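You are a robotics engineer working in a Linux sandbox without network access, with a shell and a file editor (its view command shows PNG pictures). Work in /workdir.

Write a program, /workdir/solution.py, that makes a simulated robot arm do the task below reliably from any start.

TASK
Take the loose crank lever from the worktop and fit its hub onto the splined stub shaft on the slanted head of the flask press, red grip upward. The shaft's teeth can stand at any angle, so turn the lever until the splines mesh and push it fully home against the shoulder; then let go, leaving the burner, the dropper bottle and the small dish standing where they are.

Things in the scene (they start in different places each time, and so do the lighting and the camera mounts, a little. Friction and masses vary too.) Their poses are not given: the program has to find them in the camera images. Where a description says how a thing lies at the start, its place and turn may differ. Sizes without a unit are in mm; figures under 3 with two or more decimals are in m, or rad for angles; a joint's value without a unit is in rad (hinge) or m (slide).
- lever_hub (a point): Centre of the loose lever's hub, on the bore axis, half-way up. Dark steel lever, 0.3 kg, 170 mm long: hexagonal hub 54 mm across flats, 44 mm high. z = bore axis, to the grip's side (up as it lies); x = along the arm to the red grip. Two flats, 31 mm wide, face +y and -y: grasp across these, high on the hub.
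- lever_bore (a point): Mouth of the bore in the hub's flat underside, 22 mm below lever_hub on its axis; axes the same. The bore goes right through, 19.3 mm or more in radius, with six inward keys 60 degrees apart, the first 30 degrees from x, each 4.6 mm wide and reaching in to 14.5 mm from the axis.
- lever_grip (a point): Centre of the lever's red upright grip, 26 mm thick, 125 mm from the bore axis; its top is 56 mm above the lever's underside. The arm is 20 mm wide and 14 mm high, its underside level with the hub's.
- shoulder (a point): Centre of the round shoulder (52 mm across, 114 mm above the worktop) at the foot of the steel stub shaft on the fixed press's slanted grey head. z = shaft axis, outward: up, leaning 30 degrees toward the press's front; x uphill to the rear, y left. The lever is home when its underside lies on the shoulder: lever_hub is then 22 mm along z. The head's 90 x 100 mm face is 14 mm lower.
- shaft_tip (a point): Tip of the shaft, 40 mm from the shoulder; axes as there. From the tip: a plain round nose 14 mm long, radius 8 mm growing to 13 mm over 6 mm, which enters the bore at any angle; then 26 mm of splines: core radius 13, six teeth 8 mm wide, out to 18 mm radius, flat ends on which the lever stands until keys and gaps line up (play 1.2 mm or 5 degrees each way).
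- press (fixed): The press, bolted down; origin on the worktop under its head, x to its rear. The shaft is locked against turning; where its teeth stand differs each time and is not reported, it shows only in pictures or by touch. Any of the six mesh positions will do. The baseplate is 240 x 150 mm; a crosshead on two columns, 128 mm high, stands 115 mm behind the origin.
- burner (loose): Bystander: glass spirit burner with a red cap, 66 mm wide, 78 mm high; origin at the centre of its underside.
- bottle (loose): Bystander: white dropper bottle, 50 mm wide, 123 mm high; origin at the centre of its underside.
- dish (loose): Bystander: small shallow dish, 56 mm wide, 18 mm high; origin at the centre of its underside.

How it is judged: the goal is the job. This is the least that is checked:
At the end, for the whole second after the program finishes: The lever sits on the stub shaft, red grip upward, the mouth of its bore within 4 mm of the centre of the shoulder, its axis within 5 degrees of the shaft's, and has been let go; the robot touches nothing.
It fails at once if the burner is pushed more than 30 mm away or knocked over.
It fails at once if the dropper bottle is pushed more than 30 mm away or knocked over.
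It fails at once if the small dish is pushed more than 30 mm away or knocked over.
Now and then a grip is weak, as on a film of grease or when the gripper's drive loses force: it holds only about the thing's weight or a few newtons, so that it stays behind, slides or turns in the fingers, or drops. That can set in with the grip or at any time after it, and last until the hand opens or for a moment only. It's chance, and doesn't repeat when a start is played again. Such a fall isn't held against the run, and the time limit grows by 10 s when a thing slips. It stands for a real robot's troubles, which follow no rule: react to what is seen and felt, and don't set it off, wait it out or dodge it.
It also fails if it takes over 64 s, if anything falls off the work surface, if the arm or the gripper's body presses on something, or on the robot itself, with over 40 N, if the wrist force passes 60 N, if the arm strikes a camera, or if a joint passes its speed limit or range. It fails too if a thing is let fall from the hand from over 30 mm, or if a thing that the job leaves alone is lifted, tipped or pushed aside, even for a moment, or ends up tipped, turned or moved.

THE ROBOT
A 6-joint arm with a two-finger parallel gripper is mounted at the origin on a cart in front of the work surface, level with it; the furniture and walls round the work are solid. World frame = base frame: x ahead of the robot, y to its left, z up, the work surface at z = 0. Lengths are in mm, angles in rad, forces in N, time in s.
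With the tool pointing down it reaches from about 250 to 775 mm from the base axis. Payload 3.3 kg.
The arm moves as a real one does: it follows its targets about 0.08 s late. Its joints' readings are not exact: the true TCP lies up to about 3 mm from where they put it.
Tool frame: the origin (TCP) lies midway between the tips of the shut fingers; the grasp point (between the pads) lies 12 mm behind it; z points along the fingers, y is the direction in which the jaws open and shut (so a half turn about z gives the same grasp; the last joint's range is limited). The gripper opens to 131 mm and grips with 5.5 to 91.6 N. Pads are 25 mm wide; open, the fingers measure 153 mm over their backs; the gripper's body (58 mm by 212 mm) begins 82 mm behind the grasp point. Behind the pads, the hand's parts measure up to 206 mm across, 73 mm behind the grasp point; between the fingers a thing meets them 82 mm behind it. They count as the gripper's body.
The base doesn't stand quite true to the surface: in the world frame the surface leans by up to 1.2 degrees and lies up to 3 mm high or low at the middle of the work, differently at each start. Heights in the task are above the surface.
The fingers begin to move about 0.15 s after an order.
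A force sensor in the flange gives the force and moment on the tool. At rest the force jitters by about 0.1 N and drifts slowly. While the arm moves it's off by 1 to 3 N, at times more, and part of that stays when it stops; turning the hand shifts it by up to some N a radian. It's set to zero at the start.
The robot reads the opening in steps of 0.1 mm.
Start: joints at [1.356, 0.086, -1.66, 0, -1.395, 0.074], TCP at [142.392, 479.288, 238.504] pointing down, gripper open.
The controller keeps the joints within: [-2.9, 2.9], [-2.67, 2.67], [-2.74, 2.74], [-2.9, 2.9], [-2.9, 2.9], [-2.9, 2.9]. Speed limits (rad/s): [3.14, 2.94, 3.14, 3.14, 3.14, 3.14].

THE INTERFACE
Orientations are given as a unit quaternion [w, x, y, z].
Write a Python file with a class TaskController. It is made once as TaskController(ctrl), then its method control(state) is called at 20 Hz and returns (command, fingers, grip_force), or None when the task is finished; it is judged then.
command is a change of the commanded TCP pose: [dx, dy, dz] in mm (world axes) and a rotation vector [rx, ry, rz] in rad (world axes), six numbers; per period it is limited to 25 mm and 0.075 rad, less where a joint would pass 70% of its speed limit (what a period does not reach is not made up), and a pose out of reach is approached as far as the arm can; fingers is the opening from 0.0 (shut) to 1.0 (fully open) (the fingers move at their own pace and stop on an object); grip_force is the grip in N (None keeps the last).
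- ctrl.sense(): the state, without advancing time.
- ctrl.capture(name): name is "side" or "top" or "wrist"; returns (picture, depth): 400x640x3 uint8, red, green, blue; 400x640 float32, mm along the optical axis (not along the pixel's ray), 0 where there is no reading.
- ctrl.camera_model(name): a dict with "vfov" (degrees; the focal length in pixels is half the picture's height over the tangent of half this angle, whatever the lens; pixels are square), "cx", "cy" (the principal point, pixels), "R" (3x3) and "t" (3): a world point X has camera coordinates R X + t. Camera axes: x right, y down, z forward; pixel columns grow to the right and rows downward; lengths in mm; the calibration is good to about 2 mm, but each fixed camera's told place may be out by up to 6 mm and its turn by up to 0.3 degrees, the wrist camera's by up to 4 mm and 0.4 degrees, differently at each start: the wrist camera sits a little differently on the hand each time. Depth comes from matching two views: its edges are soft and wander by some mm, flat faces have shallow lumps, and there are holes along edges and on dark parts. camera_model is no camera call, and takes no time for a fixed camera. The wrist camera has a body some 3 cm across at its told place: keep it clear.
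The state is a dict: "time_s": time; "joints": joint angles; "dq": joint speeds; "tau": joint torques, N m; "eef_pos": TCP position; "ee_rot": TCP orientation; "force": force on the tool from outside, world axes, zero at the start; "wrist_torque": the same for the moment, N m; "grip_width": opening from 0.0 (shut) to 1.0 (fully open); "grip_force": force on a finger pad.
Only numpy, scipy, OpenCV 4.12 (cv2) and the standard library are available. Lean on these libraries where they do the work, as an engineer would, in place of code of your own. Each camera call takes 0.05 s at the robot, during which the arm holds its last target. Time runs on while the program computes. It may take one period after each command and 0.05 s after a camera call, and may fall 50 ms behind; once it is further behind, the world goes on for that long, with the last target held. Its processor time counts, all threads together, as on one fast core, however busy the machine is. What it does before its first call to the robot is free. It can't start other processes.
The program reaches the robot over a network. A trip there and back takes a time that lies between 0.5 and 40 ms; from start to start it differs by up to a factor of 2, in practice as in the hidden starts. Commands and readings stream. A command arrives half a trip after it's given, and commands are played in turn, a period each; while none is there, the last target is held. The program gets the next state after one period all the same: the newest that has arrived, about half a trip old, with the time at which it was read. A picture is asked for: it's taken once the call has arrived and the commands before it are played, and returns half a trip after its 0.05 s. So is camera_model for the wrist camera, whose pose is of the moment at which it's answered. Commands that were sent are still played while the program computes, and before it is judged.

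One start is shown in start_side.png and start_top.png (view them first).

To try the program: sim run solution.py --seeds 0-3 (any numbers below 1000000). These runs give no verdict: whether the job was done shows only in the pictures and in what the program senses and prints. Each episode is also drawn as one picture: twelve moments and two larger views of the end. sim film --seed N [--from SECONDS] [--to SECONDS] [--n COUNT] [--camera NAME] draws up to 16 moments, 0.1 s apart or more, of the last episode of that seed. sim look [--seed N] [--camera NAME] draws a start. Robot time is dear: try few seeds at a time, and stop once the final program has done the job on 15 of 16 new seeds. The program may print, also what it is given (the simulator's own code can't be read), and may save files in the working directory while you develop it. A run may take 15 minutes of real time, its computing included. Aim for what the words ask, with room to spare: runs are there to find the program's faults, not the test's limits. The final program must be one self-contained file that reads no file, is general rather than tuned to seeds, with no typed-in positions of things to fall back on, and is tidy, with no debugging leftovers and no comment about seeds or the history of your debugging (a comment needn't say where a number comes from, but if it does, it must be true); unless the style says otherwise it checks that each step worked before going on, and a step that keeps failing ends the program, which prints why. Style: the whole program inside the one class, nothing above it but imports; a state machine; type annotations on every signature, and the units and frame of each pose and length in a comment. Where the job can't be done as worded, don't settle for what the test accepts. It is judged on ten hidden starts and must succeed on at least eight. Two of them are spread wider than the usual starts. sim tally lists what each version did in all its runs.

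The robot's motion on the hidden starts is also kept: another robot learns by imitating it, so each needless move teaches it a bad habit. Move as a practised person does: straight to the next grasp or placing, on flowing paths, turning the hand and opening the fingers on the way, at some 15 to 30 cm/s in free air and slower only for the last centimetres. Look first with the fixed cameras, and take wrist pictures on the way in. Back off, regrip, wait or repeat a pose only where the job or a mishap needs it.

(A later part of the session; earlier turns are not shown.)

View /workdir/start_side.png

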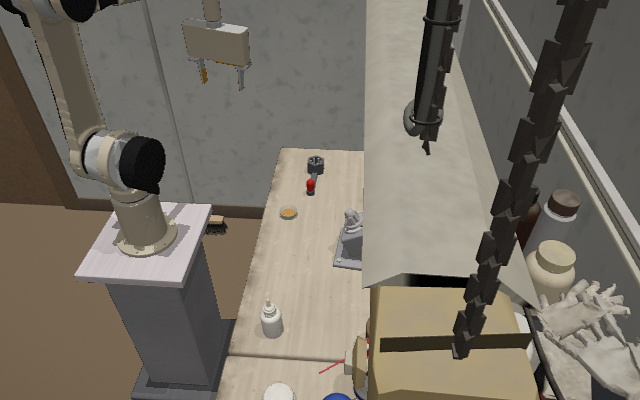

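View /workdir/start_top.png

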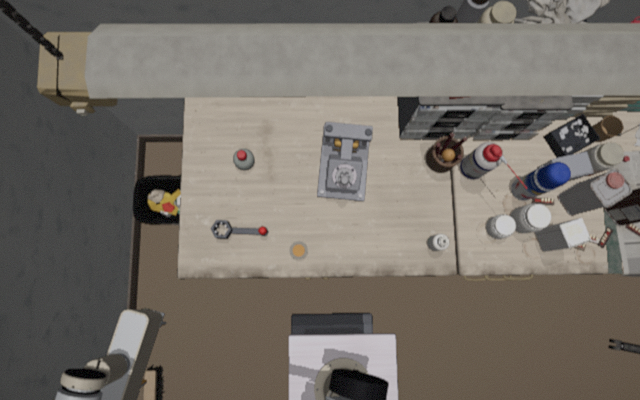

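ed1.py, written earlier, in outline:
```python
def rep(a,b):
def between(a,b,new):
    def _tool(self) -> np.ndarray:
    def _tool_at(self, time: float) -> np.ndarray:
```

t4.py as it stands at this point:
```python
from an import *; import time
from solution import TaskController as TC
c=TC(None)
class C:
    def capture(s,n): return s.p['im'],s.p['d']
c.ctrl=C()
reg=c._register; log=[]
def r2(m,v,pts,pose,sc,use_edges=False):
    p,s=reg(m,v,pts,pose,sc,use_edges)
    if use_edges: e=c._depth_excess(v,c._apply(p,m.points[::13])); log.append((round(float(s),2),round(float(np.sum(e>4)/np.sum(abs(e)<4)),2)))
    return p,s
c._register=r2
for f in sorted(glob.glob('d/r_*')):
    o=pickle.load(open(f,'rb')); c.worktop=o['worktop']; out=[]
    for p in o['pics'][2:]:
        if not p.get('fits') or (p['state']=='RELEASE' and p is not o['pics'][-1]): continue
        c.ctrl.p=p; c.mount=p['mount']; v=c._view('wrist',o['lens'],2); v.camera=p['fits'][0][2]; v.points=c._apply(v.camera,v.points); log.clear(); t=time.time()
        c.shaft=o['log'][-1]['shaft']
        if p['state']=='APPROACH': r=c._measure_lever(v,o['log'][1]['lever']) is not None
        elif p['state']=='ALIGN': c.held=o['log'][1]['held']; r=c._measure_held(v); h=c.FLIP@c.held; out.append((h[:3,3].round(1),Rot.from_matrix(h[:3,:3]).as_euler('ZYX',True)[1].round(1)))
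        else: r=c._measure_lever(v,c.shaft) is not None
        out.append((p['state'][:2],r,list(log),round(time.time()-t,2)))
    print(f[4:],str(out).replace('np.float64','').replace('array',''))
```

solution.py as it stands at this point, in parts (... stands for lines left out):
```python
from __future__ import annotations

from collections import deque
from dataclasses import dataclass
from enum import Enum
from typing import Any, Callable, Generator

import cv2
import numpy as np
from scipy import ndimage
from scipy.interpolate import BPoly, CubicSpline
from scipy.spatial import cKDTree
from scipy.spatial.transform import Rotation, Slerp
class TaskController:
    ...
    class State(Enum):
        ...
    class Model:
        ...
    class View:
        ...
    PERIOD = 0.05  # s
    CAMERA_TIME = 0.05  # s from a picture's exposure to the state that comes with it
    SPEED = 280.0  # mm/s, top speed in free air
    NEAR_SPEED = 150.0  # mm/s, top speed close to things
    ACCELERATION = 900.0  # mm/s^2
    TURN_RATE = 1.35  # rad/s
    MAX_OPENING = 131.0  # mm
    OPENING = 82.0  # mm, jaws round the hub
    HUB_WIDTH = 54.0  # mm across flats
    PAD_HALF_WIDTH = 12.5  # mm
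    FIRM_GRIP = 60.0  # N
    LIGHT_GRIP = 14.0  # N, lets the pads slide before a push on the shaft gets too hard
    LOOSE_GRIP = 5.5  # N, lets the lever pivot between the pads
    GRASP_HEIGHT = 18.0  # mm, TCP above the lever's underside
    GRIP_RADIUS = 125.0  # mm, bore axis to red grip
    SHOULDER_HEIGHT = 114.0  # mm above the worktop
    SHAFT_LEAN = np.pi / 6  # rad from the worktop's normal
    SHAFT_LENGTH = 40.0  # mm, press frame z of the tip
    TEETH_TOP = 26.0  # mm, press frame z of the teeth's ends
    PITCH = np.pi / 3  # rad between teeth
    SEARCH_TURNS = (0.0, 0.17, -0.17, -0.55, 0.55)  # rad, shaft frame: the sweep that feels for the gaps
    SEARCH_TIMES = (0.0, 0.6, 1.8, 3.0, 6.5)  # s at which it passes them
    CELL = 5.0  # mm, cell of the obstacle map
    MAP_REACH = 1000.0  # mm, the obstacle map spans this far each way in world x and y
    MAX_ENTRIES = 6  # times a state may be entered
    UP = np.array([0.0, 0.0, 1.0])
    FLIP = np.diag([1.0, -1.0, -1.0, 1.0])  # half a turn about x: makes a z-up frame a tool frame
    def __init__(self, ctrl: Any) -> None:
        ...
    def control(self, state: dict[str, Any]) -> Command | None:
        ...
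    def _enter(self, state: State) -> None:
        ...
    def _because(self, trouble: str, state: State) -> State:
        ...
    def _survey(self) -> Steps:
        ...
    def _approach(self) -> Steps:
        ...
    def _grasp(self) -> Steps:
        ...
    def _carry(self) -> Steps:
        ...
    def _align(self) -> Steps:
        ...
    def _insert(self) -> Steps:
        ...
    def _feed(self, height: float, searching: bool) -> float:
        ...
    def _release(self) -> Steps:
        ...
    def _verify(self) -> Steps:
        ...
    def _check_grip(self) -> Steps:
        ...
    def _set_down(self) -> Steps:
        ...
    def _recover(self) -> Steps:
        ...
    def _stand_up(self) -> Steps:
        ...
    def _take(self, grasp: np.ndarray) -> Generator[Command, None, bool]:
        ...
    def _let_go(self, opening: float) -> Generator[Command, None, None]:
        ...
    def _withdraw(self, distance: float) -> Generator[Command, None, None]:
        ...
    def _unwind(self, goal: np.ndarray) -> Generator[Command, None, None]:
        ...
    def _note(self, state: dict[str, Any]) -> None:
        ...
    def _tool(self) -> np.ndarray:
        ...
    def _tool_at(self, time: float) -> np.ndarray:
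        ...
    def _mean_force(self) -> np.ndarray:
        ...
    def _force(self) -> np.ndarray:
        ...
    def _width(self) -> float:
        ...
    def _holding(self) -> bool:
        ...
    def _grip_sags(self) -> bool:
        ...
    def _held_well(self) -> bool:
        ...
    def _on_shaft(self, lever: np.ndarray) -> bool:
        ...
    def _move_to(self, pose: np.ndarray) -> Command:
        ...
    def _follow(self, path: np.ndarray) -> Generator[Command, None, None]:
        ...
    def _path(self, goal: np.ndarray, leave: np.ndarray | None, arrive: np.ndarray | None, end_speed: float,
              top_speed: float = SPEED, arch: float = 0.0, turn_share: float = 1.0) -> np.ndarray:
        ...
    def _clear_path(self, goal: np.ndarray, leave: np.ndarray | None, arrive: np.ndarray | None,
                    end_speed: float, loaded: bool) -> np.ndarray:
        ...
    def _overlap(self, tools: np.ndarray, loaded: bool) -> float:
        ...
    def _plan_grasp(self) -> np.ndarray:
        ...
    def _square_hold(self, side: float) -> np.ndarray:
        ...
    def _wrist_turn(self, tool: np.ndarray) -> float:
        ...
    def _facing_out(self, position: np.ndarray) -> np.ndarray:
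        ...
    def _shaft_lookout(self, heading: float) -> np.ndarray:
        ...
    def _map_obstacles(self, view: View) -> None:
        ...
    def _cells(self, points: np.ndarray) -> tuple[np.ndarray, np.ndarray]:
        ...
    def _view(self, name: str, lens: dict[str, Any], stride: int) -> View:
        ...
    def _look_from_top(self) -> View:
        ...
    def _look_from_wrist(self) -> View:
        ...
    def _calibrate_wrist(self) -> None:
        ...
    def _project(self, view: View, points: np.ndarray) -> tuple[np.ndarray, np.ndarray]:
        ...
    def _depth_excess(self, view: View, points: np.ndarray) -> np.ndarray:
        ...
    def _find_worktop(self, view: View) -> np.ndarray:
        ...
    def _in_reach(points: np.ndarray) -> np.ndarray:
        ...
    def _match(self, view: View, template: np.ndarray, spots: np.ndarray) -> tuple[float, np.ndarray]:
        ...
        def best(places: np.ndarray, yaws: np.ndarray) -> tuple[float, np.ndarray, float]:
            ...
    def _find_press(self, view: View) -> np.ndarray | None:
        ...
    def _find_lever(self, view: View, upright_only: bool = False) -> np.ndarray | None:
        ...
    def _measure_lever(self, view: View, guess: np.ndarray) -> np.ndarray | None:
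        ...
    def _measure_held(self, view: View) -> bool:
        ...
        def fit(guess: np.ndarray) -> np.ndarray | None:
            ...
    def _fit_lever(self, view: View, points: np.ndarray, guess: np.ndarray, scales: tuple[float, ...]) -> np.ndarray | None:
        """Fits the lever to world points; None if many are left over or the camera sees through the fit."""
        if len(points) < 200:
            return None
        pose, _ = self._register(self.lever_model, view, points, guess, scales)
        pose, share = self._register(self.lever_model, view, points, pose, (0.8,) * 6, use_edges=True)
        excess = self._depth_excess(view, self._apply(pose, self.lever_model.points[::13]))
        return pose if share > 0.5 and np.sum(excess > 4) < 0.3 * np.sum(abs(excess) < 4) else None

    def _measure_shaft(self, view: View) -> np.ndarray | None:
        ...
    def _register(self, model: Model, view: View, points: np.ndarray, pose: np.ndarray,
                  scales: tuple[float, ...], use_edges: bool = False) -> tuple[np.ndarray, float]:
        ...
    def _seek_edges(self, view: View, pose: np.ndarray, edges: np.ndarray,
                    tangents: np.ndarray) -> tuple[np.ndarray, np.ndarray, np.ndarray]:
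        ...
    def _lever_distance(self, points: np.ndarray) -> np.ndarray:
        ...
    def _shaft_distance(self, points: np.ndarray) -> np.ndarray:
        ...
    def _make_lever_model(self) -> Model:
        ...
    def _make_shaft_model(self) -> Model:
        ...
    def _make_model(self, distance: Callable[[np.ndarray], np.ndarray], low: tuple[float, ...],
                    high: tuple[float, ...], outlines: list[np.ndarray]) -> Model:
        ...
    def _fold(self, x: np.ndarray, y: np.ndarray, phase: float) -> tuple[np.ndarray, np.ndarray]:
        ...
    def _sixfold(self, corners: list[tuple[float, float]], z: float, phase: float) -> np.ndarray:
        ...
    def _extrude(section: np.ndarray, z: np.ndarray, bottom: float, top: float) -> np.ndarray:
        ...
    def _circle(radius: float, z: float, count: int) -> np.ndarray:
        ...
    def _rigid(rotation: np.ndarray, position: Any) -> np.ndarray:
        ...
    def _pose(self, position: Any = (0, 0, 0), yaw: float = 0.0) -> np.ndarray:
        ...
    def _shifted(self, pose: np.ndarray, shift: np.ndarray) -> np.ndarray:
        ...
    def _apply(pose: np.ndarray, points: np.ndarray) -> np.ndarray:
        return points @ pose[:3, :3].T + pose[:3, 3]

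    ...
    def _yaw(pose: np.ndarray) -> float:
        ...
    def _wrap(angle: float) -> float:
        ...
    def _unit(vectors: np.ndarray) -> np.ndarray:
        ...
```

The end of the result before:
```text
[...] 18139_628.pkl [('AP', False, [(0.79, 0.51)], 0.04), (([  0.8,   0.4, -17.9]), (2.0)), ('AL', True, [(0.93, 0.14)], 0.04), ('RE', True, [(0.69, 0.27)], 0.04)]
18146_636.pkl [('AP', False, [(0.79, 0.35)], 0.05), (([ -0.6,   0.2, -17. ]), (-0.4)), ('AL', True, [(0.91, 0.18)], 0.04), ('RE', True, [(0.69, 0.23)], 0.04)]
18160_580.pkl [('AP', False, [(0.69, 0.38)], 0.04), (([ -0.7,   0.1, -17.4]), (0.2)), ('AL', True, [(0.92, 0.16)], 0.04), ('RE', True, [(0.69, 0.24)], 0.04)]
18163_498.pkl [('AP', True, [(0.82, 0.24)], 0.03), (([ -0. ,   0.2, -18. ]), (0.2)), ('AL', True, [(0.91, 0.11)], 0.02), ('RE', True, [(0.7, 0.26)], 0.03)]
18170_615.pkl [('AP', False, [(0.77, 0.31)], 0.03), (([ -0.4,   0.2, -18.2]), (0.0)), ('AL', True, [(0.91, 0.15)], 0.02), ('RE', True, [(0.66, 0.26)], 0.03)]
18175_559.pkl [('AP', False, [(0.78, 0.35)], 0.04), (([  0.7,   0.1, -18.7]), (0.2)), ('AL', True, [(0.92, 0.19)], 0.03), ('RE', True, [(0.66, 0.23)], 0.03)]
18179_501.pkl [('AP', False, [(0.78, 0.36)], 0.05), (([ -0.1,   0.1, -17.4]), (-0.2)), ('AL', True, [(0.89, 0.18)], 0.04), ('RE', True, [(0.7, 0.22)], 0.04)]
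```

```bash
cd /workdir; python3 - <<'E'
import ed1
from ed1 import *
rep('''        excess = self._depth_excess(view, self._apply(pose, self.lever_model.points[::13]))
        return pose if share > 0.5 and np.sum(excess > 4) < 0.3 * np.sum(abs(excess) < 4) else None''',
'''        foremost = replace(view, depth=cv2.erode(view.depth, np.ones((5, 5))))  # forgives the soft outlines
        excess = self._depth_excess(foremost, self._apply(pose, self.lever_model.points[::13]))
        return pose if share > 0.55 and np.sum(excess > 4) < 0.1 * np.sum(abs(excess) < 4) else None''')
rep("import dataclass","import dataclass, replace")
rep("        return points @ pose[:3, :3].T + pose[:3, 3]","        return (points.reshape(-1, 3) @ pose[:3, :3].T + pose[:3, 3]).reshape(points.shape)")
open('solution.py','w').write(ed1.s)
t=open('t4.py').read().replace("e=c._depth_excess(v,","e=c._depth_excess(replace(v,depth=cv2.erode(v.depth,np.ones((5,5)))),").replace("import time","import time; from dataclasses import replace"); open('t4.py','w').write(t)
E
OMP_NUM_THREADS=1 python3 t4.py | cut -c1-170; cat > t5.py <<'E'
exec(open('t4.py').read().split('for f in')[0])
import cProfile
o=load('18123_604'); p=o['pics'][3]; c.ctrl.p=p; c.mount=p['mount']; v=c._view('wrist',o['lens'],2); v.camera=p['fits'][0][2]; v.points=c._apply(v.camera,v.points)
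c.held=o['log'][1]['held']@c._rigid(Rot.from_euler('y',.6).as_matrix(),(0,0,10))
print(len(c.lever_model.points)); cProfile.run('print(c._measure_held(v),log,c.held)',sort='tottime')
E
OMP_NUM_THREADS=1 python3 t5.py | head -24
```

```text
17806_607.pkl [('AP', True, [(0.78, 0.01)], 0.04), (([ -2. ,  -0. , -12.7]), (0.1)), ('AL', True, [(0.85, 0.01)], 0.04), ('RE', True, [(0.73, 0.01)], 0.05)]
17808_562.pkl [('AP', True, [(0.68, 0.01)], 0.05), (([ -0.2,  -0. , -12.5]), (-0.1)), ('AL', True, [(0.89, 0.01)], 0.04), ('RE', True, [(0.72, 0.0)], 0.05)]
17810_660.pkl [('AP', True, [(0.73, 0.02)], 0.05), (([  0.7,  -0.1, -12.9]), (0.0)), ('AL', True, [(0.87, 0.02)], 0.04), ('RE', True, [(0.72, 0.0)], 0.05)]
17813_446.pkl [('AP', True, [(0.74, 0.02)], 0.05), (([ -2.5,   0. , -13.7]), (3.3)), ('AL', True, [(0.85, 0.01)], 0.04), ('RE', True, [(0.68, 0.01)], 0.05)]
17933_524.pkl [('AP', True, [(0.74, 0.02)], 0.05), (([  0. ,  -0. , -17.2]), (0.0)), ('AL', True, [(0.86, 0.02)], 0.04), ('RE', True, [(0.74, 0.0)], 0.05)]
17934_507.pkl [('AP', True, [(0.78, 0.01)], 0.05), (([  0.1,   0.2, -18.1]), (-0.1)), ('AL', True, [(0.91, 0.0)], 0.04), ('RE', True, [(0.67, 0.01)], 0.05)]
17935_559.pkl [('AP', True, [(0.82, 0.0)], 0.04), (([  0.4,  -0. , -17. ]), (-0.1)), ('AL', True, [(0.92, 0.0)], 0.04), ('RE', True, [(0.68, 0.0)], 0.04)]
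17938_470.pkl [('AP', True, [(0.78, 0.01)], 0.04), (([ -0.2,   0.3, -18.2]), (-0.1)), ('AL', True, [(0.9, 0.0)], 0.04), ('RE', True, [(0.68, 0.03)], 0.04)]
17957_534.pkl [('AP', True, [(0.77, 0.01)], 0.04), (([ -0. ,   0.3, -17.6]), (0.3)), ('AL', True, [(0.9, 0.0)], 0.04), ('RE', True, [(0.69, 0.03)], 0.04)]
17960_454.pkl [('AP', True, [(0.79, 0.04)], 0.05), (([ -0.1,   0. , -18.4]), (0.2)), ('AL', True, [(0.88, 0.02)], 0.04), ('RE', True, [(0.71, 0.01)], 0.05)]
17965_483.pkl [('AP', True, [(0.83, 0.0)], 0.05), (([ -0.1,  -0. , -18.2]), (-0.2)), ('AL', True, [(0.92, 0.0)], 0.04), ('RE', True, [(0.69, 0.01)], 0.05)]
17971_621.pkl [('AP', True, [(0.77, 0.02)], 0.05), (([ -0.4,   0.2, -17. ]), (0.0)), ('AL', True, [(0.87, 0.01)], 0.04), ('RE', True, [(0.74, 0.02)], 0.05)]
18034_467.pkl [('AP', True, [(0.78, 0.01)], 0.04), (([  0.4,   0.1, -18. ]), (-0.1)), ('AL', True, [(0.9, 0.0)], 0.03), ('RE', True, [(0.69, 0.0)], 0.03)]
18038_473.pkl [('AP', True, [(0.79, 0.02)], 0.05), (([ -0.6,  -0. , -17.9]), (-0.4)), ('AL', True, [(0.91, 0.0)], 0.04), ('RE', True, [(0.69, 0.01)], 0.05)]
18041_622.pkl [('AP', True, [(0.78, 0.01)], 0.05), (([ -0.3,   0.2, -16.8]), (0.1)), ('AL', True, [(0.87, 0.0)], 0.04), ('RE', True, [(0.7, 0.02)], 0.05)]
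18041_670.pkl [('AP', True, [(0.82, 0.01)], 0.05), (([ -0.4,   0.2, -18. ]), (-0.1)), ('AL', True, [(0.93, 0.0)], 0.04), ('RE', True, [(0.69, 0.01)], 0.05)]
18058_607.pkl [('AP', True, [(0.69, 0.0)], 0.05), (([  0.4,   0. , -18.2]), (-0.1)), ('AL', True, [(0.89, 0.01)], 0.04), ('RE', True, [(0.71, 0.0)], 0.05)]
18058_628.pkl [('AP', True, [(0.79, 0.01)], 0.04), (([ -0.3,   0.3, -16.5]), (0.1)), ('AL', True, [(0.9, 0.0)], 0.04), ('RE', True, [(0.7, 0.0)], 0.04)]
18060_607.pkl [('AP', True, [(0.78, 0.01)], 0.05), (([  0.3,  -0.4, -17.9]), (0.2)), ('AL', True, [(0.84, 0.0)], 0.04), ('RE', True, [(0.72, 0.0)], 0.05)]
18062_636.pkl [('AP', True, [(0.76, 0.02)], 0.05), (([ -0.4,   0.1, -17.1]), (-0.2)), ('AL', True, [(0.9, 0.0)], 0.04), ('RE', True, [(0.68, 0.02)], 0.05)]
18123_604.pkl [('AP', True, [(0.71, 0.0)], 0.05), (([  0.5,  -0.1, -18. ]), (0.1)), ('AL', True, [(0.87, 0.02)], 0.04), ('RE', True, [(0.72, 0.01)], 0.05)]
18135_605.pkl [('AP', True, [(0.79, 0.0)], 0.05), (([  0.4,  -0.2, -17.9]), (0.2)), ('AL', True, [(0.85, 0.0)], 0.04), ('RE', True, [(0.73, 0.01)], 0.05)]
18136_665.pkl [('AP', True, [(0.82, 0.01)], 0.04), (([  0.8,   0.2, -25.8]), (-0.1)), ('AL', True, [(0.92, 0.0)], 0.04), ('RE', True, [(0.72, 0.01)], 0.05)]
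18139_628.pkl [('AP', True, [(0.79, 0.0)], 0.05), (([  0.8,   0.4, -17.9]), (2.0)), ('AL', True, [(0.93, 0.0)], 0.04), ('RE', True, [(0.69, 0.0)], 0.05)]
18146_636.pkl [('AP', True, [(0.79, 0.0)], 0.05), (([ -0.6,   0.2, -17. ]), (-0.4)), ('AL', True, [(0.91, 0.0)], 0.04), ('RE', True, [(0.69, 0.01)], 0.05)]
18160_580.pkl [('AP', True, [(0.69, 0.0)], 0.05), (([ -0.7,   0.1, -17.4]), (0.2)), ('AL', True, [(0.92, 0.0)], 0.04), ('RE', True, [(0.69, 0.01)], 0.05)]
18163_498.pkl [('AP', True, [(0.82, 0.01)], 0.05), (([ -0. ,   0.2, -18. ]), (0.2)), ('AL', True, [(0.91, 0.0)], 0.04), ('RE', True, [(0.7, 0.02)], 0.05)]
18170_615.pkl [('AP', True, [(0.77, 0.0)], 0.05), (([ -0.4,   0.2, -18.2]), (0.0)), ('AL', True, [(0.91, 0.0)], 0.04), ('RE', True, [(0.66, 0.0)], 0.05)]
18175_559.pkl [('AP', True, [(0.78, 0.02)], 0.04), (([  0.7,   0.1, -18.7]), (0.2)), ('AL', True, [(0.92, 0.0)], 0.04), ('RE', True, [(0.66, 0.01)], 0.05)]
18179_501.pkl [('AP', True, [(0.78, 0.01)], 0.04), (([ -0.1,   0.1, -17.4]), (-0.2)), ('AL', True, [(0.89, 0.0)], 0.04), ('RE', True, [(0.7, 0.0)], 0.05)]
20673
True [(0.13, 1.86), (0.87, 0.02)] [[ 1.     0.002  0.001  0.478]
 [ 0.002 -1.    -0.004  0.056]
 [ 0.001  0.004 -1.    18.033]
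 [ 0.     0.     0.     1.   ]]
         31284 function calls (31264 primitive calls) in 1.206 seconds

   Ordered by: internal time

   ncalls  tottime  percall  cumtime  percall filename:lineno(function)
       88    0.449    0.005    0.449    0.005 solution.py:926(_apply)
        1    0.344    0.344    1.203    1.203 solution.py:732(_measure_held)
       31    0.289    0.009    0.737    0.024 solution.py:628(_project)
        4    0.026    0.007    0.060    0.015 solution.py:784(_register)
        7    0.020    0.003    0.020    0.003 {built-in method scipy.ndimage._nd_image.geometric_transform}
      174    0.010    0.000    0.010    0.000 {method 'reduce' of 'numpy.ufunc' objects}
     3930    0.009    0.000    0.012    0.000 _twodim_base_impl.py:176(eye)
     3910    0.007    0.000    0.018    0.000 solution.py:911(_rigid)
     1946    0.007    0.000    0.019    0.000 solution.py:917(_pose)
        7    0.005    0.001    0.763    0.109 solution.py:633(_depth_excess)
     2063    0.004    0.000    0.004    0.000 {built-in method numpy.array}
       12    0.003    0.000    0.010    0.001 solution.py:821(_seek_edges)
     3937    0.002    0.000    0.002    0.000 {built-in method numpy.zeros}
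      206    0.002    0.000    0.002    0.000 {built-in method numpy.asarray}
```

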